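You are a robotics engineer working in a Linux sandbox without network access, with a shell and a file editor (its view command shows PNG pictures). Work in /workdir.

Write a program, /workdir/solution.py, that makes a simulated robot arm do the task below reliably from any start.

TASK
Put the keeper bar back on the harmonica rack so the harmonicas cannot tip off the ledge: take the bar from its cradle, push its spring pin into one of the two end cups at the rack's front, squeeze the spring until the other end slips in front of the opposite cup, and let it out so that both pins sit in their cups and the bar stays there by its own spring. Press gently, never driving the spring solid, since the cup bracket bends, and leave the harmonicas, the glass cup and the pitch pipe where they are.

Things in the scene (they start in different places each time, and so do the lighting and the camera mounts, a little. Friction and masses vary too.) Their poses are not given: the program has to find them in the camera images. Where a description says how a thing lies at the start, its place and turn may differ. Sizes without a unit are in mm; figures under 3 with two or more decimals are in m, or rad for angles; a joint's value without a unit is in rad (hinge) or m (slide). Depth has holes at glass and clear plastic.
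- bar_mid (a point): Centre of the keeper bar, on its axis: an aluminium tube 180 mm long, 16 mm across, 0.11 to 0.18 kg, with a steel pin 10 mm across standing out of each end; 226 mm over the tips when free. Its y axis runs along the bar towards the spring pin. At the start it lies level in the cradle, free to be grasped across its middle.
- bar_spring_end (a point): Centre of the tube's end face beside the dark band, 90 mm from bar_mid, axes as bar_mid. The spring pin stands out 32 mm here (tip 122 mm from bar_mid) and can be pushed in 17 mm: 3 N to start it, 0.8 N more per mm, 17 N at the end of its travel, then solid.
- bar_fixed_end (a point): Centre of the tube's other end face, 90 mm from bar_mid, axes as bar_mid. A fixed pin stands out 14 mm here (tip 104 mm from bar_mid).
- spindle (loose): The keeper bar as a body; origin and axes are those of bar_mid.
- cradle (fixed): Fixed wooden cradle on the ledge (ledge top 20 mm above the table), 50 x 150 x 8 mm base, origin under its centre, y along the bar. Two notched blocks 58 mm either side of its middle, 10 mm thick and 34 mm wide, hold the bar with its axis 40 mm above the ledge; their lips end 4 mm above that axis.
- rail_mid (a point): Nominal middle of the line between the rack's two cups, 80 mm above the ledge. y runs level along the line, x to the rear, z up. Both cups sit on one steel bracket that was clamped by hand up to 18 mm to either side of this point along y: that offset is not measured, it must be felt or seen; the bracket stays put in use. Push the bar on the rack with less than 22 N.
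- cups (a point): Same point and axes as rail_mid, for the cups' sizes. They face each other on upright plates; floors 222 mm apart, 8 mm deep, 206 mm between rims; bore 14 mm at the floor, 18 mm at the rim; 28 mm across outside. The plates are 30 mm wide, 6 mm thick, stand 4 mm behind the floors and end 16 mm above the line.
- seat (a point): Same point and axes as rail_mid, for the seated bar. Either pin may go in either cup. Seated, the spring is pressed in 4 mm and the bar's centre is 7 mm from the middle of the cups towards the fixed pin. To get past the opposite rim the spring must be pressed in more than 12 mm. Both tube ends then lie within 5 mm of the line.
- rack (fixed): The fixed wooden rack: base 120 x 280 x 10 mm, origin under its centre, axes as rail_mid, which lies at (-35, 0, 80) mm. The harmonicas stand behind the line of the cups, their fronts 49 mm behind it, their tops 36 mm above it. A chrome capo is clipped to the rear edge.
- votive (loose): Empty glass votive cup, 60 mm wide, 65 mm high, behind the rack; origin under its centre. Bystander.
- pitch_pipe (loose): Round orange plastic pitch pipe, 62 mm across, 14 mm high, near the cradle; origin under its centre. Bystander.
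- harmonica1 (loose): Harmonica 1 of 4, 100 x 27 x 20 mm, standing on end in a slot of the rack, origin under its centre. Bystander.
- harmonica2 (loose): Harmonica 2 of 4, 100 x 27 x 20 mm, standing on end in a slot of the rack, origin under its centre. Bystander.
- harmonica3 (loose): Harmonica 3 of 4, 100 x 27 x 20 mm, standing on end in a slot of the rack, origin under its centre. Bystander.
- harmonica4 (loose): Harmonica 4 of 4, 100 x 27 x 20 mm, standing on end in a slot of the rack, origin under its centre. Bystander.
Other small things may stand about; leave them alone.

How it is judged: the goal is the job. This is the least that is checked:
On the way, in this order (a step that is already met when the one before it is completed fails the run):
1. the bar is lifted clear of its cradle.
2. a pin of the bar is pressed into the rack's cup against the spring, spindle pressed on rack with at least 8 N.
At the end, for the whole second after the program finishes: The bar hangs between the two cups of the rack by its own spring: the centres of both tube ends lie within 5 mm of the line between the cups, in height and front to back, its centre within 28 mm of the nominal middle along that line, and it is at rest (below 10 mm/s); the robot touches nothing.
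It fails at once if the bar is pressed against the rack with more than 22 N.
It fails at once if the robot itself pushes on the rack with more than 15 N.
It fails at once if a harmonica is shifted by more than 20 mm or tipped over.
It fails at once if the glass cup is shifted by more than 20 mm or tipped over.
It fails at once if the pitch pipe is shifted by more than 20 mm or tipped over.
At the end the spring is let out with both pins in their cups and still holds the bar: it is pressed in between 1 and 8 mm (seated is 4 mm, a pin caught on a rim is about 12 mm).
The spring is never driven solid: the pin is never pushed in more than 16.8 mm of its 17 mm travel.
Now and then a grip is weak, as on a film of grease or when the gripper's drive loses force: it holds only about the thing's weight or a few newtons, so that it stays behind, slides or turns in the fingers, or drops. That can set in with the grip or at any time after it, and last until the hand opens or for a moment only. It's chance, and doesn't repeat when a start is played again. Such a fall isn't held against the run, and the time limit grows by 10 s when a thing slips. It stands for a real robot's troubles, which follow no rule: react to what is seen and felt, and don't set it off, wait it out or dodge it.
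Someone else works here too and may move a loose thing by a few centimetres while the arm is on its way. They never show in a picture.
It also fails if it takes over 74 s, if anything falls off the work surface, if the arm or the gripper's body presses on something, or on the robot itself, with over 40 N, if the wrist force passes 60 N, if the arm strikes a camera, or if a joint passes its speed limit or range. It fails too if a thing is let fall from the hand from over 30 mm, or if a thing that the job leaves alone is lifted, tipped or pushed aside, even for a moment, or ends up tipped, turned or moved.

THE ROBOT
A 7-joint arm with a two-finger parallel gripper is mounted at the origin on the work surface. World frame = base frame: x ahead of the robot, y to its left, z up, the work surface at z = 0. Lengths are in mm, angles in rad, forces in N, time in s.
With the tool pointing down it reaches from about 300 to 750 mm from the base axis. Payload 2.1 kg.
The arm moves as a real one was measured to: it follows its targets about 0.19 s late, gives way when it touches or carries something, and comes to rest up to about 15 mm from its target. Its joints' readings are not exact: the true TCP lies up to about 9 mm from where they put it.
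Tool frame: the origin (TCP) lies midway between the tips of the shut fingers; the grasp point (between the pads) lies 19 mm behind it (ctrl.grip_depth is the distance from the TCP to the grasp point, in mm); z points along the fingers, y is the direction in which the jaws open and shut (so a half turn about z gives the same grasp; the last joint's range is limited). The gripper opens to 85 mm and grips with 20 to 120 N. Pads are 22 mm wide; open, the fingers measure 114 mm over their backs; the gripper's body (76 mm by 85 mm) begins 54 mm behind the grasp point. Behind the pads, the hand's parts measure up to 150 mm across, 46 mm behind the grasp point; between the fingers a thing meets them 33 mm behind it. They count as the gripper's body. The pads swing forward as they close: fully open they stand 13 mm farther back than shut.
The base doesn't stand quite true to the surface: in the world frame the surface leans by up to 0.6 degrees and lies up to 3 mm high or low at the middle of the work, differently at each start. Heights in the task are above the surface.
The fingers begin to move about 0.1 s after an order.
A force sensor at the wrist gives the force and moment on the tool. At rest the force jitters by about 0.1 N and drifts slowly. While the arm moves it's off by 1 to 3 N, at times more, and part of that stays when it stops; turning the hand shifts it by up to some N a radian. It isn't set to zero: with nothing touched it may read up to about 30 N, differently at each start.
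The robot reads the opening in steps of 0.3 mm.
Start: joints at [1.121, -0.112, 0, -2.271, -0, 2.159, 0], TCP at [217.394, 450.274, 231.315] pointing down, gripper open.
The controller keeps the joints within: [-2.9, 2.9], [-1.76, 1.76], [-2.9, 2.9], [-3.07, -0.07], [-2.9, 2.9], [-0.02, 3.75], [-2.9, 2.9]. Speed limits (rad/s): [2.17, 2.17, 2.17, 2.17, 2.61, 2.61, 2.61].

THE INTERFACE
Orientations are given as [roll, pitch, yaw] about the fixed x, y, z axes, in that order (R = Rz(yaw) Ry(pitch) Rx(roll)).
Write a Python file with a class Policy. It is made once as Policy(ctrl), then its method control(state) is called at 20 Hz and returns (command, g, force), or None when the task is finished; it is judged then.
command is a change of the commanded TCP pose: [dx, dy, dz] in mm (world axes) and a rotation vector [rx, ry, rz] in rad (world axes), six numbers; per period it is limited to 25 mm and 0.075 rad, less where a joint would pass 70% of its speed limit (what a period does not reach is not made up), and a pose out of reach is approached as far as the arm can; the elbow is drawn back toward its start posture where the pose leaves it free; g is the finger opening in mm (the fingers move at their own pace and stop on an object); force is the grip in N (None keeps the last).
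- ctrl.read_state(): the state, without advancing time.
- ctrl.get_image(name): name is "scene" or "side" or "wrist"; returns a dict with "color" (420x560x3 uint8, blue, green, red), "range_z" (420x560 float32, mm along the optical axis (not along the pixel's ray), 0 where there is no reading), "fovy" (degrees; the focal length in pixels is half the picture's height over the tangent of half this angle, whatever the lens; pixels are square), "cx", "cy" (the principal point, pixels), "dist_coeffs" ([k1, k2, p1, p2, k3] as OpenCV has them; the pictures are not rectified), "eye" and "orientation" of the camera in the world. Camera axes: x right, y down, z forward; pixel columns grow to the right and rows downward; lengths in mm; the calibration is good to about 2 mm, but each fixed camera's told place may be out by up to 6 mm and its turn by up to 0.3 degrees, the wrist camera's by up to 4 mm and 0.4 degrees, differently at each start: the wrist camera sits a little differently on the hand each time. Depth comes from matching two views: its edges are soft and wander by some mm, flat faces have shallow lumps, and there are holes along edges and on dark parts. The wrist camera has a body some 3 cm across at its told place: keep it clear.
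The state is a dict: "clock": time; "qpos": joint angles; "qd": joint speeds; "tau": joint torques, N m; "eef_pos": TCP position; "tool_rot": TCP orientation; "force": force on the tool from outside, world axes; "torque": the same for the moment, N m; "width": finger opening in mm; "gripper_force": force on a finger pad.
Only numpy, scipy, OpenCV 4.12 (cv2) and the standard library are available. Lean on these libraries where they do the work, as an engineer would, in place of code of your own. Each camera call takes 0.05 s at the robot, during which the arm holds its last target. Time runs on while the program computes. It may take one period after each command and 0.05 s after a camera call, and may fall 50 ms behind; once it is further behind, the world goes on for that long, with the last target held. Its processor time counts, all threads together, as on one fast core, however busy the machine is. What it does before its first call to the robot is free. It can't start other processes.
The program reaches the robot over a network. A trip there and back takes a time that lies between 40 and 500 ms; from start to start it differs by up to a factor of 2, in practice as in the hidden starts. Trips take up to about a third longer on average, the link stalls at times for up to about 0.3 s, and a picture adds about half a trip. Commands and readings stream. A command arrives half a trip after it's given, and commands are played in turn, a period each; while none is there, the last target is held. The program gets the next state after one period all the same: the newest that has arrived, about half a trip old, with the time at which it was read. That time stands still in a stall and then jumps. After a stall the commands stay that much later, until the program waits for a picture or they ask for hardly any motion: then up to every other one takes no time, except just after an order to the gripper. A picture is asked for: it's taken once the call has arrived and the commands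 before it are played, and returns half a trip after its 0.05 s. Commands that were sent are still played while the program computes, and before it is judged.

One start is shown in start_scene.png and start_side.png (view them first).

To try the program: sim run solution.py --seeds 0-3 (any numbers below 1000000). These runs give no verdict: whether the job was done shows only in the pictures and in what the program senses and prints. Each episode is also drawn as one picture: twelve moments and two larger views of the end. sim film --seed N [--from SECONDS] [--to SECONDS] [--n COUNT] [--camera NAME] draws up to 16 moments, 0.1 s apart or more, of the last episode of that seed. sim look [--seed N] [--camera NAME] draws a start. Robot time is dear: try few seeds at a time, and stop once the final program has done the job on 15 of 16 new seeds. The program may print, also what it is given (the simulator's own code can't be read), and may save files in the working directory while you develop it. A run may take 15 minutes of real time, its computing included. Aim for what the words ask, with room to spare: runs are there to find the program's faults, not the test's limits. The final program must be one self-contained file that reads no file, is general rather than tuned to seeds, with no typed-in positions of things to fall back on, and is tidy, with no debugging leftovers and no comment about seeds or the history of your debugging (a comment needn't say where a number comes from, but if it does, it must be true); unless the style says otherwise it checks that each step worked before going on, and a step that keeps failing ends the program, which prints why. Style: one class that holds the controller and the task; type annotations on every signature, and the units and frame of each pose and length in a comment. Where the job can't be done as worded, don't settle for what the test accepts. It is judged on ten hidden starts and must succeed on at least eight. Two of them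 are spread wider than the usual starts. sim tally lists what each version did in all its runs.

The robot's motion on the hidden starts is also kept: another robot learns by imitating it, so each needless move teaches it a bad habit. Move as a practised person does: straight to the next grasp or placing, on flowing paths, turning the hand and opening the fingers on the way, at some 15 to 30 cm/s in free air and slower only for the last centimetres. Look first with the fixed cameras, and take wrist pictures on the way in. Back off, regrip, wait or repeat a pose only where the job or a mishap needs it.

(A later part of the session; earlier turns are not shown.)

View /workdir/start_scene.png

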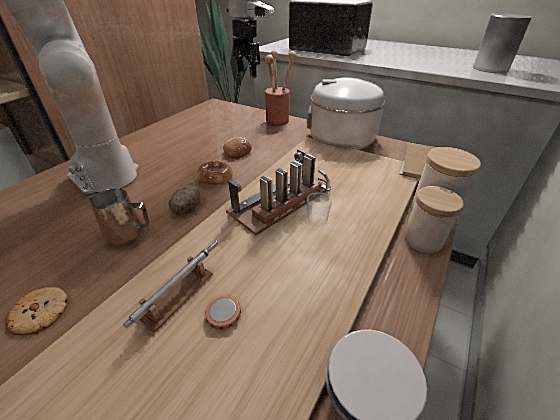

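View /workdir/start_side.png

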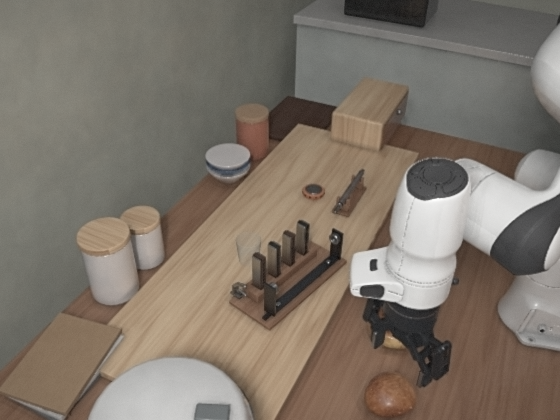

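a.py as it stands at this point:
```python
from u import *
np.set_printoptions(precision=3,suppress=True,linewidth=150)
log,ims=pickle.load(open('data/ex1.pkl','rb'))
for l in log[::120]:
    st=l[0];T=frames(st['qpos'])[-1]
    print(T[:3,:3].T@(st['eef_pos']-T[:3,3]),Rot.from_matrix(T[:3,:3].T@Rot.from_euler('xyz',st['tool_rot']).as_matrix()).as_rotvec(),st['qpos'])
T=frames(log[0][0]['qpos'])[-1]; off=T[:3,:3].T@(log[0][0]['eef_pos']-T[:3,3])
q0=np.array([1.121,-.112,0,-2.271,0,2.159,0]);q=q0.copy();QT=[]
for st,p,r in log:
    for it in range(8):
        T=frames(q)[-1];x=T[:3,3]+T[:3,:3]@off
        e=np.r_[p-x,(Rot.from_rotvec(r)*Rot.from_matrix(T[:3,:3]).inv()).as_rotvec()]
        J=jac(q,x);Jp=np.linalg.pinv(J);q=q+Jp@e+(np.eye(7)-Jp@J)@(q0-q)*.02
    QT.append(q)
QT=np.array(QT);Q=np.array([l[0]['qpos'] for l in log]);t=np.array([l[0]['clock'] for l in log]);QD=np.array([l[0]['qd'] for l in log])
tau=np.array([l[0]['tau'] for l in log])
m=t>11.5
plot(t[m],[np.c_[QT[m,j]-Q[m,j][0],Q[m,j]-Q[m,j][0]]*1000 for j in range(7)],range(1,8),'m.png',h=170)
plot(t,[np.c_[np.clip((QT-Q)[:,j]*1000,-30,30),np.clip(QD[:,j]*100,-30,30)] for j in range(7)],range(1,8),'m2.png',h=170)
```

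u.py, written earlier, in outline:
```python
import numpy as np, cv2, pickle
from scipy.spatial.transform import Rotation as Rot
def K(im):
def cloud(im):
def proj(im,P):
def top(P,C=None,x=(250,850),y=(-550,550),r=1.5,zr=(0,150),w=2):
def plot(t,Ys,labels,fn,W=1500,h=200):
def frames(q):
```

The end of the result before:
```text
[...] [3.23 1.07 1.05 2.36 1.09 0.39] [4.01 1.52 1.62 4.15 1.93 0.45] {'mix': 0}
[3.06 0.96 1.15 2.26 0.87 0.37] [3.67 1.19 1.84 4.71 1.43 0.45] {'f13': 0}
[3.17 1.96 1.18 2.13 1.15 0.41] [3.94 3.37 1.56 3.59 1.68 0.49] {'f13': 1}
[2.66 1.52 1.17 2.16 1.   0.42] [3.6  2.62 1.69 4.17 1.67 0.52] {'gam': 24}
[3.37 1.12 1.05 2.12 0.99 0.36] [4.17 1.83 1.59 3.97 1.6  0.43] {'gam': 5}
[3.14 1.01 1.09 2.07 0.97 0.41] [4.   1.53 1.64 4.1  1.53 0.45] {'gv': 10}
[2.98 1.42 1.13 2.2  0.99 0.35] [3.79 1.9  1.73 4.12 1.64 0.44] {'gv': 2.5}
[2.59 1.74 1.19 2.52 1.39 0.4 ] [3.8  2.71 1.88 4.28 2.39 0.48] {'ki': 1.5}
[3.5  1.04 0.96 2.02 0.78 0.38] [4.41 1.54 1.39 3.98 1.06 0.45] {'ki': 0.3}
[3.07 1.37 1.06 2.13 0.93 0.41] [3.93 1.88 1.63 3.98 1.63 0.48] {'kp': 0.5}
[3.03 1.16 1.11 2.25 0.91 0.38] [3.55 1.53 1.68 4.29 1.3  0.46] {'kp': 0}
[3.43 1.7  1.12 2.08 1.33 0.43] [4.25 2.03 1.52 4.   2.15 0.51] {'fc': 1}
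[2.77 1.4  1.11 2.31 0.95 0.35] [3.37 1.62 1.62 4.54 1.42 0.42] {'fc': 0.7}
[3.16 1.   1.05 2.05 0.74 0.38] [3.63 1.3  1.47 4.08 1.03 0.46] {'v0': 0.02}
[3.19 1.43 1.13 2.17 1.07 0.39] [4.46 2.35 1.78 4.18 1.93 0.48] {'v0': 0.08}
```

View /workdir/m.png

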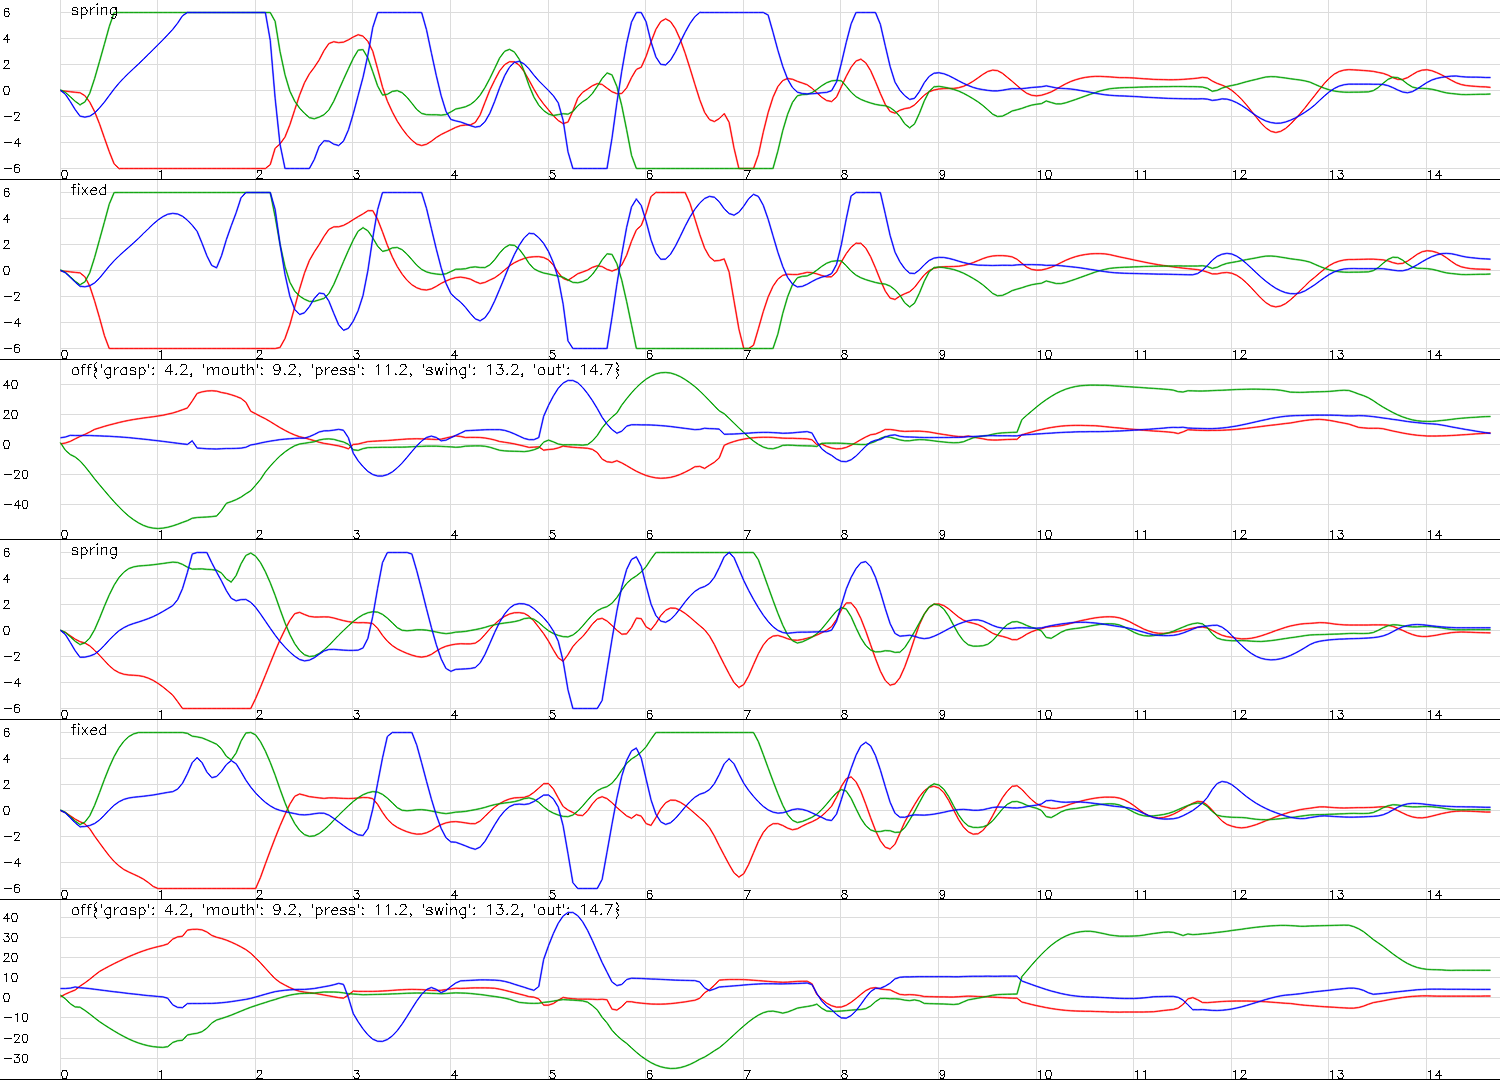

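```bash
cd /workdir; python3 tune.py 'dict(prof=1,vff=.5,aff=.9,lag=.28,gv=7,gam=10,mix=1,kp=0,ki=.5,fc=.85,f13=.3,v0=.025)' '[dict(aff=.6),dict(aff=1.1),dict(vff=.7,lag=.25),dict(vff=.3,lag=.3,aff=.7),dict(vff=0,lag=.34,aff=.5),dict(lag=.25),dict(lag=.32),dict(f13=0),dict(f13=.6),dict(gam=20),dict(gv=4),dict(ki=1),dict(kp=.3),dict(fc=.95),dict(fc=.75)]'
```

```text
[1.68 0.82 1.06 1.87 0.7  0.32] [2.6  1.02 1.39 3.85 1.05 0.36] {}
[3.15 0.87 1.07 1.87 0.8  0.3 ] [3.97 1.21 1.46 3.85 1.28 0.35] {'aff': 0.6}
[1.65 0.66 1.08 1.92 0.66 0.33] [2.54 0.88 1.45 3.88 0.93 0.37] {'aff': 1.1}
[1.84 0.91 1.06 1.97 0.75 0.33] [2.71 1.17 1.44 4.05 1.14 0.37] {'vff': 0.7, 'lag': 0.25}
[2.23 0.77 1.08 1.83 0.69 0.29] [2.92 0.97 1.44 3.77 1.05 0.32] {'vff': 0.3, 'lag': 0.3, 'aff': 0.7}
[3.35 0.8  1.12 1.86 0.74 0.27] [3.95 0.99 1.5  3.64 1.25 0.3 ] {'vff': 0, 'lag': 0.34, 'aff': 0.5}
[1.66 0.74 1.09 1.94 0.71 0.32] [2.48 1.14 1.5  3.97 0.98 0.35] {'lag': 0.25}
[1.7  0.91 1.04 1.86 0.94 0.32] [2.69 0.97 1.3  3.73 1.46 0.36] {'lag': 0.32}
[1.7  0.82 1.16 1.99 0.59 0.31] [2.66 0.98 1.57 4.27 1.11 0.35] {'f13': 0}
[1.65 1.01 1.   1.77 0.79 0.33] [2.51 1.48 1.27 3.45 1.48 0.37] {'f13': 0.6}
[1.66 0.75 1.06 1.87 0.7  0.33] [2.42 1.04 1.42 3.87 1.03 0.38] {'gam': 20}
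[1.55 0.96 1.07 1.88 0.69 0.3 ] [2.11 2.12 1.39 3.86 1.04 0.33] {'gv': 4}
[1.41 0.83 1.17 1.87 0.85 0.32] [2.05 1.01 1.61 3.91 1.32 0.36] {'ki': 1}
[1.61 0.8  1.02 1.65 0.6  0.32] [2.25 1.1  1.39 3.56 0.89 0.35] {'kp': 0.3}
[1.65 0.73 1.06 1.8  0.72 0.34] [2.41 1.11 1.45 3.61 1.02 0.38] {'fc': 0.95}
[1.75 1.08 1.08 2.02 0.97 0.3 ] [2.74 1.21 1.52 4.31 1.53 0.34] {'fc': 0.75}
```

```bash
cd /workdir; cat > solution.py <<'E'
"""Take the keeper bar from its cradle and spring it into the two cups of the harmonica rack.

Lengths are in mm, angles in rad, forces in N and times in s unless a comment says otherwise.
  world  the robot's base frame, as the joint readings have it.
  tool   origin at the TCP, z along the fingers. The bar is held along x with its spring pin
         towards +x, so that the wrist camera sees the fixed pin and the cup that it goes into.
  rail   origin midway between the cups, x towards the spring pin's cup, z up.
  pose   [x, y, z, roll, pitch, yaw] of the tool in the world; zero roll and pitch point down.
  frame  4x4 matrix that takes points of the named frame into the world.
"""
from collections import deque
from typing import Any, Callable, Generator, Optional, Sequence

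import cv2
import numpy as np
from scipy.optimize import minimize_scalar
from scipy.spatial.transform import Rotation

Array = np.ndarray
Command = tuple[Array, float, float]
Step = Generator[Command, None, Optional[str]]  # returns what went wrong, or None
Watch = Callable[[], Optional[str]]
View = dict[str, Any]

# The bar (mm).
BAR_LENGTH = 226.0      # tip to tip, spring free
BAR_RADIUS = 8.0
FIXED_PIN = 14.0
SPRING_PIN = 32.0
SPRING_PRELOAD = 3.0    # N
SPRING_RATE = 0.8       # N/mm

# The rack and the cradle: distances from the middle of the rail, heights above the ledge (mm).
RIM = 103.0
FLOOR = 111.0
PLATE_BACK = 121.0
RAIL_HEIGHT = 80.0
ROW_BEHIND_RAIL = 62.5  # to the middle of the harmonicas
CRADLE_HEIGHT = 40.0
LEDGE_HEIGHT = 20.0     # above the table
SEATED = 4.0            # spring travel with both pins on their floors

# The way the job is done (mm, rad, N).
SQUEEZE = 14.3          # spring travel for the swing: over 12 clears the rim, 17 is solid
TILT = np.radians(8.0)  # keeps the fixed end above its cup while the spring pin goes in
GRIP_FROM_TIP = 99.0    # from the fixed tip, which then lies inside the wrist picture
GRIP_DEPTH = 13.0       # bar axis behind the TCP
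GRIP_FORCE = 100.0
OPEN_WIDE = 50.0
OPEN_NARROW = 28.0      # keeps the finger links clear of the harmonicas
LOOK_HEIGHT = 100.0     # TCP above a bar that is to be seen whole
CARRY_HEIGHT = 150.0    # TCP above the ledge, clear of the rack
SPEED = 290.0           # mm/s, mean over a free move
TURN_RATE = 0.6         # rad/s, mean over a free move
ATTEMPTS = 4

# The arm: modified Denavit-Hartenberg rows (a mm, d mm, alpha rad) and its servo.
LINKS = [(0, 333, 0), (0, 0, -np.pi / 2), (0, 316, np.pi / 2), (82.5, 0, np.pi / 2),
         (-82.5, 384, -np.pi / 2), (0, 0, np.pi / 2), (88, 0, np.pi / 2)]
FLANGE = 107.0                                                  # mm along the last axis
REACH = 800.0                                                   # mm, searched round the base
JOINT_STIFFNESS = np.diag([40.0, 30, 50, 25, 35, 25, 10])       # N m/rad
JOINT_DAMPING = np.diag([4.0, 6, 5, 5, 3, 2, 1])                # N m s/rad
FLANGE_STIFFNESS = np.diag([400.0, 400, 400, 15, 15, 15])       # N/m, N m/rad
FLANGE_DAMPING = np.diag([37.0, 37, 37, 2, 2, 2])               # N s/m, N m s/rad
FRICTION = np.array([0.3, 1.0, 0.25, 0.65, 0.8, 0.63, 0.3])     # N m made up for at each joint
HAND_SAG = 2.5          # N of the hand's weight that the servo does not carry
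BAR_WEIGHT = 1.4        # N
PERIOD = 0.05
LAG = 0.27              # s from a reference pose to its reading
DOWN = np.diag([1.0, -1.0, -1.0])


class Policy:
    """Runs the job as one generator that yields a command each control period."""

    def __init__(self, ctrl: Any) -> None:
        self.ctrl = ctrl
        self.steps = self.job()
        self.state: dict[str, Any] = {}
        self.rays: dict[str, Array] = {}        # per camera and pixel: (x/z, y/z, 1), camera axes
        self.mount = np.eye(4)                  # wrist camera in the tool frame, mm

        self.pose = np.zeros(6)                 # reference pose, mm and rad, world
        self.sent = np.eye(4)                   # commanded tool frame, mm, world
        self.history: deque[Array] = deque(maxlen=30)   # rows of [clock, reference pose]
        self.twist = np.zeros(6)                # reference velocity, m/s and rad/s, world
        self.friction = np.zeros(7)             # N m
        self.trim = np.zeros(7)                 # N m, integral term
        self.opening = OPEN_WIDE                # mm
        self.forces: deque[Array] = deque(maxlen=5)     # latest wrist readings, N, world
        self.tare = np.zeros(3)                 # wrist reading with nothing touched, N, world

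        self.rack = np.eye(4)                   # middle of the harmonica row on the ledge, y to the rear
        self.rail = np.eye(4)                   # rail frame, mm, world
        self.cradle = np.zeros(6)               # pose that holds the bar in its cradle, world
        self.tip = np.zeros(3)                  # fixed tip of the held bar, mm, tool
        self.axis = np.array([1.0, 0.0, 0.0])   # held bar, towards the spring pin, tool
        self.holding = False
        self.pressing = 0.0                     # share of the spring's force that the arm leans against

    def control(self, state: dict[str, Any]) -> Optional[Command]:
        self.state = state
        self.forces.append(np.asarray(state["force"], float))
        try:
            return next(self.steps)
        except StopIteration as end:
            print(f"Stopped: {end.value}." if end.value else "The bar is seated in both cups.")
            return None

    # ---------------------------------------------------------------- the job

    def job(self) -> Step:
        self.sent = self.tool_frame()
        self.pose = self.to_pose(self.sent)
        problem = self.survey()
        if problem:
            return problem
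        problem = yield from self.pick_up(self.cradle)
        if problem:
            return problem
        problem = yield from self.carry_to_rack()
        if problem:
            return problem
        problem = yield from self.press_in()
        if problem:
            return problem
        problem = yield from self.swing_and_let_out()
        if problem:
            return problem
        return (yield from self.let_go())

    def pick_up(self, guess: Array) -> Step:
        """Grasp the bar that lies near the grasp pose `guess` (world)."""
        self.opening = OPEN_WIDE
        above = guess + [0, 0, LOOK_HEIGHT, 0, 0, 0]
        yield from self.glide([above])
        bar = self.find_bar(self.look("wrist"))
        if bar is None:
            return "the bar is not in sight"
        grasp = self.grasp_pose(*bar)
        self.cradle = grasp
        self.tare = np.mean(self.forces, axis=0)
        problem = yield from self.glide([grasp + [0, 0, 30, 0, 0, 0], grasp], [0.9, 0.8], 0.7, self.bumped)
        if problem:
            return problem
        yield from self.settle(2.0, 0.6)
        return (yield from self.grip())

    def grip(self) -> Step:
        self.opening = 0.0
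        for _ in range(30):
            yield self.follow(self.pose)
            if self.state["width"] < 19.0 and self.state["gripper_force"] > 0.6 * GRIP_FORCE:
                break
        else:
            return "the grip did not take"
        self.holding = True
        return self.lost() or self.measure_grip(self.look("wrist"))

    def carry_to_rack(self) -> Step:
        """Lift the bar, bring it over the rack and measure the cups from there."""
        if self.rail[:3, 0] @ self.tool_frame()[:3, 0] < 0:
            self.rail[:3, :2] *= -1
        hover = self.bar_pose([RIM - 7, -32, 52], TILT)  # to one side: the bar must not hide the cup
        lifted = self.pose.copy()
        lifted[2] = hover[2]
        problem = yield from self.glide([lifted, hover], overlap=0.55, watch=self.lost)
        if problem:
            return problem
        view = self.look("wrist")
        return self.measure_grip(view) or self.measure_rail(view, True)

    def press_in(self) -> Step:
        """Lower the tilted bar, slide its spring pin into the cup and squeeze the spring."""
        self.tare = np.mean(self.forces, axis=0)
        path = [self.bar_pose(tip, TILT) for tip in ([RIM - 7, 0, 20], [RIM - 7, 0, 0], [RIM - 3, 0, 0])]
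        problem = yield from self.glide(path, [0.8, 0.7, 0.5], 0.65, self.bumped)
        if problem:
            return problem
        yield from self.settle(1.2, 1.5)
        self.tare = np.mean(self.forces, axis=0)
        self.pressing = 1.0
        problem = yield from self.glide([self.squeezed_pose(SQUEEZE - 1.0, TILT)], [1.6], watch=self.off_spring)
        if problem:
            return problem
        yield from self.settle(1.0, 0.6)
        view = self.look("wrist")
        return self.measure_grip(view) or self.measure_rail(view, False)

    def swing_and_let_out(self) -> Step:
        path = [self.squeezed_pose(SQUEEZE, TILT), self.squeezed_pose(SQUEEZE, 0.0)]
        problem = yield from self.glide(path, [0.5, 1.4], 0.6, self.off_spring)
        if problem:
            return problem
        yield from self.settle(1.2, 1.5)
        self.look("wrist")
        yield from self.glide([self.squeezed_pose(SEATED, 0.0)], [1.0])
        yield from self.unload()
        return None

    def let_go(self) -> Step:
        self.opening = OPEN_NARROW
        self.holding = False
        for _ in range(20):
            yield self.follow(self.pose)
            if self.state["width"] > OPEN_NARROW - 5:
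                break
        yield from self.glide([self.pose + [0, 0, 60, 0, 0, 0]], [0.9])
        self.look("wrist")
        return None

    def unload(self) -> Step:
        """Stop leaning against the spring."""
        while self.pressing > 0:
            self.pressing = max(0.0, self.pressing - 0.15)
            yield self.follow(self.pose)
        return None

    # ---------------------------------------------------------------- what is felt

    def lost(self) -> Optional[str]:
        return "the bar slipped out of the fingers" if self.holding and self.state["width"] < 11.0 else None

    def bumped(self) -> Optional[str]:
        hit = min(np.linalg.norm(force - self.tare) for force in list(self.forces)[-2:]) > 6.0
        return self.lost() or ("the hand or the bar met something" if hit else None)

    def felt_travel(self, samples: int) -> float:
        """Spring travel (mm) that the latest wrist readings stand for."""
        force = np.mean(list(self.forces)[-samples:], axis=0) - self.tare
        push = -force @ self.tool_frame()[:3, :3] @ self.axis
        return (push - SPRING_PRELOAD) / SPRING_RATE

    def travel(self, tool: Array) -> float:
        """How far (mm) the free spring tip would reach past the cup's floor with the tool at frame `tool`."""
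        return self.apply(np.linalg.inv(self.rail) @ tool, self.tip + BAR_LENGTH * self.axis)[0] - FLOOR

    def off_spring(self) -> Optional[str]:
        """Compare the force with what the spring should give at this depth."""
        felt, travel = self.felt_travel(2), self.travel(self.tool_frame())
        if felt > 1.0 and felt - travel > 4.5:
            return "the spring pin missed the bore"
        if travel > 3.0 and travel - felt > 5.0:
            return "the bar slid in the fingers"
        return self.lost()

    # ---------------------------------------------------------------- poses

    @staticmethod
    def apply(frame: Array, points: Array) -> Array:
        return points @ frame[:3, :3].T.astype(points.dtype) + frame[:3, 3].astype(points.dtype)

    @staticmethod
    def make_frame(rotation: Array, origin: Array) -> Array:
        frame = np.eye(4)
        frame[:3, :3], frame[:3, 3] = rotation, origin
        return frame

    @staticmethod
    def axes(x: Array, up: Array) -> Array:
        """Rotation with its first column along `x` and its third as near `up` as can be."""
        x = x / np.linalg.norm(x)
        y = np.cross(up, x)
        y /= np.linalg.norm(y)
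        return np.column_stack([x, y, np.cross(x, y)])

    @staticmethod
    def difference(to: Array, start: Array) -> Array:
        """Shift (mm) and rotation vector (rad) between two frames, world axes."""
        turn = Rotation.from_matrix(to[:3, :3] @ start[:3, :3].T).as_rotvec()
        return np.r_[to[:3, 3] - start[:3, 3], turn]

    def displaced(self, frame: Array, change: Array) -> Array:
        """`frame` after a shift (mm) and a rotation vector (rad), world axes."""
        return self.make_frame(Rotation.from_rotvec(change[3:]).as_matrix() @ frame[:3, :3], frame[:3, 3] + change[:3])

    def to_frame(self, pose: Array) -> Array:
        return self.make_frame(Rotation.from_euler("xyz", pose[3:]).as_matrix() @ DOWN, pose[:3])

    @staticmethod
    def to_pose(frame: Array) -> Array:
        """The yaw is kept within half a turn of the arm's bearing, as the last joint needs it."""
        roll, pitch, yaw = Rotation.from_matrix(frame[:3, :3] @ DOWN).as_euler("xyz")
        bearing = np.arctan2(frame[1, 3], frame[0, 3])
        return np.r_[frame[:3, 3], roll, pitch, bearing + (yaw - bearing + np.pi) % (2 * np.pi) - np.pi]

    def tool_frame(self) -> Array:
        return self.make_frame(Rotation.from_euler("xyz", self.state["tool_rot"]).as_matrix(), self.state["eef_pos"])

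    def grasp_pose(self, tip: Array, axis: Array) -> Array:
        """Pose that grips a bar with its fixed tip at `tip` (mm, world), lying along `axis` (world)."""
        rotation = self.axes(axis, np.array([0.0, 0.0, 1.0])) @ DOWN
        return self.to_pose(self.make_frame(rotation, tip + rotation @ [GRIP_FROM_TIP, 0, GRIP_DEPTH]))

    def bar_pose(self, spring_tip: Sequence[float], tilt: float) -> Array:
        """Pose that puts the free spring tip at `spring_tip` (mm, rail), the fixed end raised by `tilt` (rad)."""
        bar = self.rail @ self.make_frame(Rotation.from_euler("y", tilt).as_matrix(), spring_tip)
        in_hand = self.make_frame(self.axes(self.axis, DOWN[2]), self.tip + BAR_LENGTH * self.axis)
        return self.to_pose(bar @ np.linalg.inv(in_hand))

    def squeezed_pose(self, travel: float, tilt: float) -> Array:
        """Pose with the spring pin on the middle of its cup's floor, pushed in by `travel` (mm)."""
        return self.bar_pose([FLOOR + travel * np.cos(tilt), 0.0, -travel * np.sin(tilt)], tilt)

    # ---------------------------------------------------------------- motion

    def glide(self, goals: Sequence[Array], durations: Optional[Sequence[float]] = None,
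              overlap: float = 0.5, watch: Optional[Watch] = None) -> Step:
        """Move through `goals` (poses, world) on overlapping minimum-jerk legs; brake if `watch` objects."""
        start = self.pose.copy()
        legs = np.diff([start, *goals], axis=0)
        if durations is None:
            durations = np.maximum(0.55 + np.linalg.norm(legs[:, :3], axis=1) / SPEED,
                                   np.linalg.norm(legs[:, 3:], axis=1) / TURN_RATE)
        spans = np.asarray(durations, float)
        begins = np.r_[0.0, np.cumsum(spans[:-1] - overlap * np.minimum(spans[:-1], spans[1:]))]
        time, pace, problem = 0.0, 1.0, None
        while time < np.max(begins + spans) - PERIOD and pace > 0:
            time += PERIOD * pace
            u = np.clip((time - begins) / spans, 0.0, 1.0)
            yield self.follow(start + (u ** 3 * (10 - 15 * u + 6 * u * u)) @ legs)
            problem = problem or (watch() if watch else None)
            if problem:
                pace -= 0.2 if np.linalg.norm(self.twist[:3]) > 0.05 else 1.0
        if not problem:
            yield self.follow(goals[-1])
        return problem

    def settle(self, tolerance: float, patience: float) -> Step:
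        """Hold until both ends of the bar's line are within `tolerance` (mm) of their places."""
        ends = np.array([[-GRIP_FROM_TIP, 0, -GRIP_DEPTH], [BAR_LENGTH - GRIP_FROM_TIP, 0, -GRIP_DEPTH]])
        wanted = self.apply(self.to_frame(self.pose), ends)
        for tick in range(round(patience / PERIOD)):
            yield self.follow(self.pose)
            error = np.linalg.norm(self.apply(self.tool_frame(), ends) - wanted, axis=1).max()
            if tick >= 3 and error < tolerance:
                break
        return None

    def arm_model(self) -> tuple[Array, Array, Array, Array]:
        """TCP Jacobian and the joint stiffness, damping and lumped inertia at the present posture, SI units."""
        frame, frames = np.eye(4), []
        for (a, d, alpha), angle in zip(LINKS, self.state["qpos"]):
            c, s, ca, sa = np.cos(angle), np.sin(angle), np.cos(alpha), np.sin(alpha)
            frame = frame @ [[c, -s, 0, a], [s * ca, c * ca, -sa, -sa * d], [s * sa, c * sa, ca, ca * d], [0, 0, 0, 1]]
            frames.append(frame)
        spins, origins = np.array(frames)[:, :3, 2], np.array(frames)[:, :3, 3]
        tcp, flange, wrist, elbow = (
            np.vstack([np.cross(spins, (point - origins) / 1000).T, spins.T])
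            for point in (self.state["eef_pos"], origins[6] + FLANGE * spins[6], origins[6], origins[3]))
        elbow[:, 3:] = 0
        inertia = 0.1 * np.eye(7) + 5.0 * (wrist[:3].T @ wrist[:3] + elbow[:3].T @ elbow[:3])
        return (tcp, JOINT_STIFFNESS + flange.T @ FLANGE_STIFFNESS @ flange,
                JOINT_DAMPING + flange.T @ FLANGE_DAMPING @ flange, inertia)

    def expected_load(self, tool: Array) -> Array:
        """Force (N) and moment (N m) on the TCP at frame `tool`, world axes."""
        load = np.array([0, 0, -HAND_SAG - BAR_WEIGHT * self.holding, 0, 0, 0])
        if self.pressing:
            travel = max(self.travel(tool), 0.0)
            push = self.pressing * (SPRING_PRELOAD * min(travel, 1.0) + SPRING_RATE * travel)
            force = -push * tool[:3, :3] @ self.axis
            load += np.r_[force, np.cross(tool[:3, :3] @ self.tip / 1000, force)]
        return load

    def follow(self, pose: Array) -> Command:
        """Command that makes the soft, sticky arm track the reference `pose` (world).

        The commanded pose leads the reference by the give that friction, load, damping and
        inertia will cause; when the arm moves slowly, its measured error is fed back as well.
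        """
        metres = np.array([1e-3, 1e-3, 1e-3, 1, 1, 1])
        clock, target = self.state["clock"], self.to_frame(pose)
        twist = self.difference(target, self.to_frame(self.pose)) * metres / PERIOD
        acceleration = np.clip((twist - self.twist) / PERIOD, -1.5, 1.5)
        self.pose, self.twist = np.array(pose), twist

        fresh = not self.history or clock > self.history[-1][0]
        if fresh:
            self.history.append(np.r_[clock, pose])
        past = np.array(self.history)
        due, before = (np.array([np.interp(clock - lag, past[:, 0], column) for column in past.T[1:]])
                       for lag in (LAG, LAG + 0.1))
        error = self.difference(self.to_frame(due), self.tool_frame()) * metres
        error /= max(1.0, np.linalg.norm(error[:3]) / 0.005, np.linalg.norm(error[3:]) / 0.03)
        error /= 1 + (np.linalg.norm(due[:3] - before[:3]) / 2.5) ** 2

        jacobian, stiffness, damping, inertia = self.arm_model()
        inverse = np.linalg.pinv(jacobian)
        demand = stiffness @ inverse @ error * fresh
        self.friction += PERIOD * (12.0 * demand + 6.0 * np.diag(stiffness) * (inverse @ twist))
        self.friction = np.clip(self.friction, -FRICTION, FRICTION)
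        self.trim = np.clip(self.trim + PERIOD * 0.6 * demand, -2.0, 2.0)
        torque = (self.friction + self.trim - jacobian.T @ self.expected_load(target)
                  + 0.5 * damping @ inverse @ twist + inertia @ inverse @ acceleration)
        lead = (jacobian @ np.linalg.solve(stiffness, torque) + 0.3 * error) / metres

        change = self.difference(self.displaced(target, lead), self.sent)
        change /= max(1.0, np.linalg.norm(change[:3]) / 24.5, np.linalg.norm(change[3:]) / 0.07)
        self.sent = self.displaced(self.sent, change)
        return change, self.opening, GRIP_FORCE

    # ---------------------------------------------------------------- what is seen

    def look(self, name: str) -> View:
        """Picture as a grid of points (mm, world; NaN without depth) with the camera's frame."""
        image = self.ctrl.get_image(name)
        depth = image["range_z"]
        rows, columns = depth.shape
        focal = rows / 2 / np.tan(np.radians(image["fovy"]) / 2)
        if name not in self.rays:
            lens = np.array([[focal, 0, image["cx"]], [0, focal, image["cy"]], [0, 0, 1]])
            pixels = np.dstack(np.meshgrid(np.arange(columns), np.arange(rows))).astype(np.float32)
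            flat = cv2.undistortPoints(pixels.reshape(-1, 1, 2), lens, np.asarray(image["dist_coeffs"]))
            self.rays[name] = cv2.convertPointsToHomogeneous(flat).reshape(rows, columns, 3)
        camera = self.make_frame(Rotation.from_euler("xyz", image["orientation"]).as_matrix(), image["eye"])
        points = cv2.transform(self.rays[name] * np.where(depth > 0, depth, np.nan)[..., None], camera[:3])
        return {"points": points, "depth": depth, "camera": camera, "focal": focal}

    def ledge_frame(self, view: View) -> Array:
        """Frame (mm, world) whose xy plane is the ledge's top as this picture has it."""
        points = view["points"][::4, ::4].reshape(-1, 3).astype(float)
        points = points[(np.hypot(points[:, 0], points[:, 1]) < REACH) & (abs(points[:, 2] - LEDGE_HEIGHT - 2) < 12)]
        if len(points) < 100:
            return self.make_frame(np.eye(3), [0, 0, LEDGE_HEIGHT])
        plane = np.array([0.0, 0.0, np.median(points[:, 2])])
        design = np.column_stack([points[:, :2], np.ones(len(points))])
        for band in (6.0, 4.0, 3.0, 2.5):
            near = abs(design @ plane - points[:, 2]) < band
            plane = np.linalg.lstsq(design[near], points[near, 2], rcond=None)[0]
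        return self.make_frame(self.axes(np.array([1, 0, plane[0]]), np.array([-plane[0], -plane[1], 1])), [0, 0, plane[2]])

    @staticmethod
    def long_blobs(points: Array, gap: float) -> list[tuple[Array, Array, float, float, Array]]:
        """Group `points` (mm) seen from above; each group's middle, direction, length, width and members."""
        cell = 4.0
        index = ((points[:, :2] + REACH) / cell).astype(int)
        grid = np.zeros((int(2 * REACH / cell) + 1,) * 2, np.uint8)
        grid[index[:, 0], index[:, 1]] = 1
        brush = cv2.getStructuringElement(cv2.MORPH_ELLIPSE, (int(gap / cell) | 1,) * 2)
        labels = cv2.connectedComponents(cv2.dilate(grid, brush))[1][index[:, 0], index[:, 1]]
        blobs = []
        for label in np.flatnonzero(np.bincount(labels) >= 40):
            members = points[labels == label]
            line = cv2.fitLine(members[:, :2].astype(np.float32), cv2.DIST_HUBER, 0, 0.01, 0.01).ravel()
            turn = np.array([[line[0], -line[1]], [line[1], line[0]]], float)
            low, high = np.percentile(members[:, :2] @ turn, [1, 99], axis=0)
            blobs.append((np.r_[turn @ (low + high) / 2, 0], np.r_[turn[:, 0], 0], *(high - low), members))
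        return blobs

    def survey(self) -> Optional[str]:
        """Find the rack and the bar roughly with the two fixed cameras."""
        self.mount = np.linalg.inv(self.tool_frame()) @ self.look("wrist")["camera"]
        clouds = []
        for name in ("scene", "side"):
            view = self.look(name)
            points = self.apply(np.linalg.inv(self.ledge_frame(view)), view["points"].reshape(-1, 3))
            clouds.append(points[(points[:, 2] > 30) & (points[:, 2] < 200) & (np.hypot(points[:, 0], points[:, 1]) < REACH)])
        points = np.concatenate(clouds)     # world x and y, height above the ledge
        up = np.array([0.0, 0.0, 1.0])

        rows = [(abs(length - 170) + abs(width - 27), middle, along)
                for middle, along, length, width, members in self.long_blobs(points[points[:, 2] > 103], 36.0)
                if 130 < length < 220 and width < 60 and np.percentile(members[:, 2], 95) < 130]
        if not rows:
            return "the rack is not in sight"
        _, middle, along = min(rows, key=lambda row: row[0])
        sides = []
        for rack in (self.make_frame(self.axes(sign * along, up), middle) for sign in (1, -1)):
            x, y, z = self.apply(np.linalg.inv(rack), points).T
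            sides.append((np.sum((abs(abs(x) - 115) < 35) & (abs(y + ROW_BEHIND_RAIL) < 20) & (abs(z - 85) < 15)), rack))
        self.rack = max(sides, key=lambda side: side[0])[1]     # the cup plates mark the front
        self.rack[2, 3] = LEDGE_HEIGHT
        self.rail = self.rack @ self.make_frame(np.eye(3), [0, -ROW_BEHIND_RAIL, RAIL_HEIGHT])

        x, y, _ = self.apply(np.linalg.inv(self.rack), points).T
        off_rack = (abs(x) > 150) | (abs(y + 20) > 80)
        bars = [(abs(length - 210) + width + abs(np.percentile(members[:, 2], 75) - 44) * 3, middle, along)
                for middle, along, length, width, members in self.long_blobs(points[off_rack], 12.0)
                if 140 < length < 280 and width < 70 and np.percentile(members[:, 2], 90) < 60]
        if not bars:
            return "the bar is not in sight"
        _, middle, along = min(bars, key=lambda bar: bar[0])
        along = along if along @ self.tool_frame()[:3, 0] > 0 else -along
        self.cradle = self.grasp_pose(middle - along * BAR_LENGTH / 2 + up * (LEDGE_HEIGHT + CRADLE_HEIGHT), along)
        return None

    def fit_tube(self, points: Array, eye: Array, origin: Array, axis: Array) -> Optional[Array]:
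        """Refine the line `origin`, `axis` on the bar's tube; all in one frame, mm.

        The result is a frame on the axis, x along it and z towards the camera at `eye`.
        """
        offsets = points - origin
        points = points[np.sum(offsets ** 2, axis=1) - (offsets @ axis) ** 2 < 25.0 ** 2]
        for _ in range(3):
            tube = self.make_frame(self.axes(axis, eye - origin), origin)
            x, y, z = self.apply(np.linalg.inv(tube), points).T
            near = (abs(y) < 14) & (z > 0) & (z < 15) & (abs(x) < 200)
            x, y, z = x[near], y[near], z[near]
            slices = ((x + 200) / 4).astype(int)
            centres = []
            for index in np.flatnonzero(np.bincount(slices, minlength=1) >= 20):
                inside = slices == index
                side, width = y[inside].mean(), y[inside].std() * np.sqrt(12)
                crest = inside & (abs(y - side) < 4)
                if 14.0 < width < 21.0 and crest.any():
                    rise = np.sqrt(BAR_RADIUS ** 2 - (y[crest] - side) ** 2)
                    centres.append((x[crest].mean(), side, np.mean(z[crest] - rise)))
            if len(centres) < 8:
                return None
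            line = cv2.fitLine(np.float32(centres), cv2.DIST_HUBER, 0.3, 0.001, 0.0001).ravel().astype(float)
            origin, axis = self.apply(tube, line[3:]), tube[:3, :3] @ line[:3] * np.sign(line[0])
        return self.make_frame(self.axes(axis, eye - origin), origin)

    def bar_end(self, points: Array, tube: Array, sign: int, pixel: float) -> tuple[float, float]:
        """Where the tube and the pin end (mm along `sign` times the x axis of `tube`); `pixel` in mm."""
        x, y, z = self.apply(np.linalg.inv(tube), points).T
        x = x * sign
        ends = []
        for part in ((abs(y) < 3) & (z > 6.5), (abs(y) < 3) & (z > 2.5)):
            along = np.sort(x[part & (z < 11) & (x > -20)])
            if len(along) < 20:
                return 0.0, 0.0
            breaks = np.flatnonzero((np.diff(along) > 2 + 2 * pixel) & (along[:-1] > 20))
            last = breaks[0] if len(breaks) else len(along) - 1
            ends.append(along[max(last - int(3 / pixel), 0)] - 0.5 * pixel)
        return ends[0], ends[1]

    def find_bar(self, view: View) -> Optional[tuple[Array, Array]]:
        """Fixed tip (mm) and direction to the spring pin, world, of a bar that lies free in a wrist picture."""
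        ledge, eye = self.ledge_frame(view), view["camera"][:3, 3]
        height = cv2.transform(view["points"], np.linalg.inv(ledge)[2:3])
        height = cv2.medianBlur(np.nan_to_num(height, nan=0.0), 3)
        span = int(30 * view["focal"] / (eye[2] - LEDGE_HEIGHT - CRADLE_HEIGHT)) | 1
        ridge = cv2.morphologyEx(height, cv2.MORPH_TOPHAT, np.ones((span, span), np.uint8)) > 7
        seen = view["depth"] > 170      # beyond the fingers
        points = view["points"][seen].astype(float)
        crest = view["points"][ridge & seen & (height > 11) & (height < 70)].astype(float)
        x, y, z = self.apply(np.linalg.inv(self.rack), crest).T
        crest = crest[(abs(x) > 145) | (abs(y + 20) > 75)]
        if len(crest) < 200:
            return None

        random = np.random.default_rng(0)
        sample = crest[random.choice(len(crest), 600)]
        best, origin, axis = 0, sample[0], np.array([1.0, 0.0, 0.0])
        for first, second in sample[random.integers(len(sample), size=(150, 2))]:
            length = np.linalg.norm(second - first)
            if 50 < length < BAR_LENGTH:
                offsets, direction = sample - (first + second) / 2, (second - first) / length
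                along = offsets @ direction
                inliers = (np.sum(offsets ** 2, axis=1) - along ** 2 < 7.0 ** 2) & (abs(along) < 180)
                score = inliers.sum() * len(np.unique(along[inliers] // 10))
                if score > best:
                    best, origin, axis = score, sample[inliers].mean(axis=0), direction
        tube = self.fit_tube(points, eye, origin - [0, 0, BAR_RADIUS - 2], axis)
        if tube is None:
            return None
        pixel = np.linalg.norm(eye - tube[:3, 3]) / view["focal"]
        (tube_a, tip_a), (tube_b, tip_b) = (self.bar_end(points, tube, sign, pixel) for sign in (1, -1))
        print("find", tube_a, tip_a - tube_a, tube_b, tip_b - tube_b, tip_a + tip_b)
        if abs(tip_a + tip_b - BAR_LENGTH) > 10:
            return None
        axis, reach = (tube[:3, 0], tip_b) if tip_a - tube_a > tip_b - tube_b else (-tube[:3, 0], tip_a)
        return tube[:3, 3] - reach * axis, axis

    def measure_grip(self, view: View) -> Optional[str]:
        """Update where the bar lies in the hand from a wrist picture."""
        points = view["points"][(view["depth"] > 0) & (view["depth"] < 175)].astype(float)
        points = self.apply(self.mount @ np.linalg.inv(view["camera"]), points)
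        points = points[(points[:, 0] < -18) & (abs(points[:, 1]) < 20) & (points[:, 2] > -70)]
        eye = self.mount[:3, 3]
        tube = self.fit_tube(points, eye, np.array([-50.0, 0.0, -GRIP_DEPTH]), np.array([1.0, 0.0, 0.0]))
        if tube is None:
            return "the bar has turned in the fingers"
        tube_end, tip = self.bar_end(points, tube, -1, 125 / view["focal"])
        self.tip, self.axis = tube[:3, 3] - tip * tube[:3, 0], tube[:3, 0]
        print("grip", self.tip.round(2), np.degrees(self.axis[1:]).round(2), round(tip - tube_end, 2))
        return None

    def measure_rail(self, view: View, from_afar: bool) -> Optional[str]:
        """Update the rail from a wrist picture of the cup on the camera's side."""
        ledge = self.ledge_frame(view)
        up = ledge[:3, 2]
        origin = self.rail[:3, 3] + up * (RAIL_HEIGHT - (self.rail[:3, 3] - ledge[:3, 3]) @ up)
        rail = self.make_frame(self.axes(self.rail[:3, 0] - up * (self.rail[:3, 0] @ up), up), origin)

        # Leave out the hand, the held bar and the soft edges round them.
        x, y, z = cv2.split(cv2.transform(view["points"], (self.mount @ np.linalg.inv(view["camera"]))[:3]))
        hand = (z < self.tip[2] + 6) & (x > self.tip[0] - 2)
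        clear = (view["depth"] > 0) & (cv2.dilate(hand.astype(np.uint8), np.ones((9, 9), np.uint8)) == 0)
        points = self.apply(np.linalg.inv(rail), view["points"][clear].astype(float))

        if from_afar:
            # The rack's long edges give the sharpest height profile when it is taken straight along them.
            rear = np.sign(rail[:3, 1] @ self.rack[:3, 1])
            x, y, z = points.T
            x, y, z = points[(abs(x) < 85) & (abs(rear * y - 3) < 45) & (z < 36 - RAIL_HEIGHT)].T
            if len(x) < 1500:
                return "the rack is not in sight"

            def blur(turn: float) -> float:
                across = y - turn * x + 80
                bins = across.astype(int)
                count = np.bincount(bins)
                used = count > 0
                middles, means = (np.bincount(bins, values)[used] / count[used] for values in (across, z))
                return np.minimum((z - np.interp(across, middles, means)) ** 2, 25.0).mean()

            rough = min(np.linspace(-0.12, 0.12, 13), key=blur)
            turn = minimize_scalar(blur, bounds=(rough - 0.02, rough + 0.02), method="bounded", options={"xatol": 2e-4}).x
            turned = self.make_frame(Rotation.from_euler("z", np.arctan(turn)).as_matrix(), np.zeros(3))
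            rail, points = rail @ turned, self.apply(np.linalg.inv(turned), points)

        # The top of the plate and of its cup, seen from above.
        x, y, z = points.T
        margin = 32 if from_afar else 14
        top = points[(abs(x + (RIM + PLATE_BACK) / 2) < margin + 5) & (abs(y) < margin + 6) & (abs(z - 15) < 4)]
        if len(top) < 150:
            return "the cup is not in sight"
        back, rim = np.percentile(top[:, 0], [0.5, 99.5])
        plate = top[top[:, 0] < back + 7]
        right, left = np.percentile(plate[:, 1], [1.5, 98.5])
        shift = np.array([(back + rim + RIM + PLATE_BACK) / 2, (left + right) / 2, np.median(plate[:, 2]) - 16])
        print("rail", shift.round(2), round(rim - back, 2), round(left - right, 2), np.degrees(turn) if from_afar else "")
        if abs(rim - back - (PLATE_BACK - RIM)) > 4 or abs(left - right - 30) > 4:
            return "the cup is partly hidden"
        self.rail = rail @ self.make_frame(np.eye(3), shift)
        return None
E
cat > t1.py <<'E'
from u import *
import solution as S,glob,time
np.set_printoptions(precision=2,suppress=True,linewidth=150)
class C:
    def __init__(s,d):s.d=d
    def get_image(s,n):return s.d[n]
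o=[]
for f in sorted(glob.glob('data/c*.pkl')):
    d=pickle.load(open(f,'rb'));p=S.Policy(C(d));p.state=d['st'];t=time.process_time();r=p.survey()
    print(f,r,round(time.process_time()-t,3),p.rail[:3,3],np.degrees(np.arctan2(p.rail[1,0],p.rail[0,0])).round(1),p.cradle)
    I=d['scene']['color'].copy()
    for P in (p.apply(p.rail,np.array([[-111.,0,0],[111,0,0]])),p.apply(p.to_frame(p.cradle),np.array([[-99.,0,-13],[127,0,-13]]))):
        for uv in proj(d['scene'],P): cv2.circle(I,tuple(uv.astype(int)),2,(0,255,0),-1)
    o.append(I[110:400,90:430])
    if f=='data/c2.pkl': keep=p
cv2.imwrite('m.png',cv2.resize(np.vstack([np.hstack(o[i:i+4]) for i in(0,4,8,12)]),None,fx=1.2,fy=1.2))
log,ims=pickle.load(open('data/ex1.pkl','rb'));p=keep
for k,(im,s) in enumerate(ims):
    p.ctrl=C({'wrist':im});t=time.process_time();v=p.look('wrist')
    if k<3: print(p.find_bar(v),time.process_time()-t)
    else:
        if p.rail[1,0]<0:p.rail[:3,:2]*=-1
        p.tip=np.array([-99,0,-13.]);print(p.measure_rail(v,True),p.rail[:3,3],np.degrees(p.rail[:3,0]),time.process_time()-t)
E
OMP_NUM_THREADS=1 OPENBLAS_NUM_THREADS=1 python3 t1.py
```

View /workdir/m.png

```text
data/c0.pkl None 0.173 [507.38 174.46 100.  ] -103.6 [ 571.4  -115.69   47.      0.      0.      1.16]
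data/c1.pkl None 0.171 [ 578.46 -202.85  100.  ] -87.1 [619.26 183.11  47.     0.     0.     1.47]
data/c10.pkl None 0.158 [484.85 212.45 100.  ] -78.2 [ 545.31 -158.46   47.      0.      0.      1.57]
data/c11.pkl None 0.154 [636.1  156.12 100.  ] -100.0 [ 651.53 -146.99   47.      0.      0.      1.85]
data/c12.pkl None 0.18 [530.38 282.19 100.  ] -106.3 [538.29 -69.81  47.     0.     0.     1.6 ]
data/c13.pkl None 0.177 [ 498.93 -128.16  100.  ] -101.1 [524.52 183.15  47.     0.     0.     0.93]
data/c14.pkl None 0.174 [ 489.09 -229.02  100.  ] -97.6 [628.64 193.33  47.     0.     0.     1.31]
data/c15.pkl None 0.167 [ 495.42 -183.41  100.  ] -77.6 [511.87 105.79  47.     0.     0.     1.4 ]
data/c16.pkl None 0.174 [559.93 173.57 100.  ] -102.5 [ 567.92 -248.52   47.      0.      0.      1.74]
data/c2.pkl None 0.174 [ 522.95 -136.91  100.  ] -73.0 [603.02 285.71  47.     0.     0.     1.66]
data/c3.pkl None 0.18 [501.63 144.44 100.  ] -106.3 [ 602.66 -196.46   47.      0.      0.      1.77]
data/c5.pkl None 0.17 [474.04 253.51 100.  ] -93.1 [552.81 -73.62  47.     0.     0.     1.24]
data/c6.pkl None 0.167 [594.72 204.46 100.  ] -104.1 [ 613.82 -125.96   47.      0.      0.      1.18]
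data/c7.pkl None 0.173 [ 456.17 -113.01  100.  ] -96.4 [569.92 272.96  47.     0.     0.     1.11]
data/c8.pkl None 0.175 [ 498.59 -202.15  100.  ] -99.0 [523.54 293.62  47.     0.     0.     1.99]
data/c9.pkl None 0.163 [ 500.72 -228.27  100.  ] -79.5 [568.06 182.34  47.     0.     0.     2.18]
find 90.85004603223044 31.734866436003358 87.14626459714853 13.564388604694798 223.2955656700771
(array([623.59, 190.  ,  64.59]), array([-0.1 ,  0.99, -0.  ])) 0.027274699999999985
None 0.017092537000000352
find 81.39652781525871 14.170910904355921 59.711232197772254 0.0 155.27867091738688
None 0.02818852099999969
rail [-23.21  -8.63  -1.09] 17.09 19.41 -0.6496515515355225
the cup is partly hidden [ 522.95 -136.91  100.  ] [-16.73  54.8   -0.  ] 0.015932786000000032
rail [-24.07  -4.19  -0.2 ] 17.54 27.38 -0.6934037015399459
None [ 533.7  -158.8   103.53] [-16.07  54.99  -0.71] 0.014301174999999944
rail [ 1.08  1.23 -0.2 ] 17.31 27.82 0.11839684293670343
None [ 532.22 -158.11  103.3 ] [-16.18  54.96  -0.72] 0.016067636999999912
rail [0.96 1.38 0.26] 17.02 28.01 0.11167101993334805
None [ 530.63 -157.58  103.5 ] [-16.29  54.93  -0.71] 0.016769925999999824
rail [-0.1  -0.12  0.27] 17.17 27.67 -0.09222882517476265
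None [ 530.77 -157.64  103.49] [-16.2   54.95  -0.71] 0.015184186000000377
```

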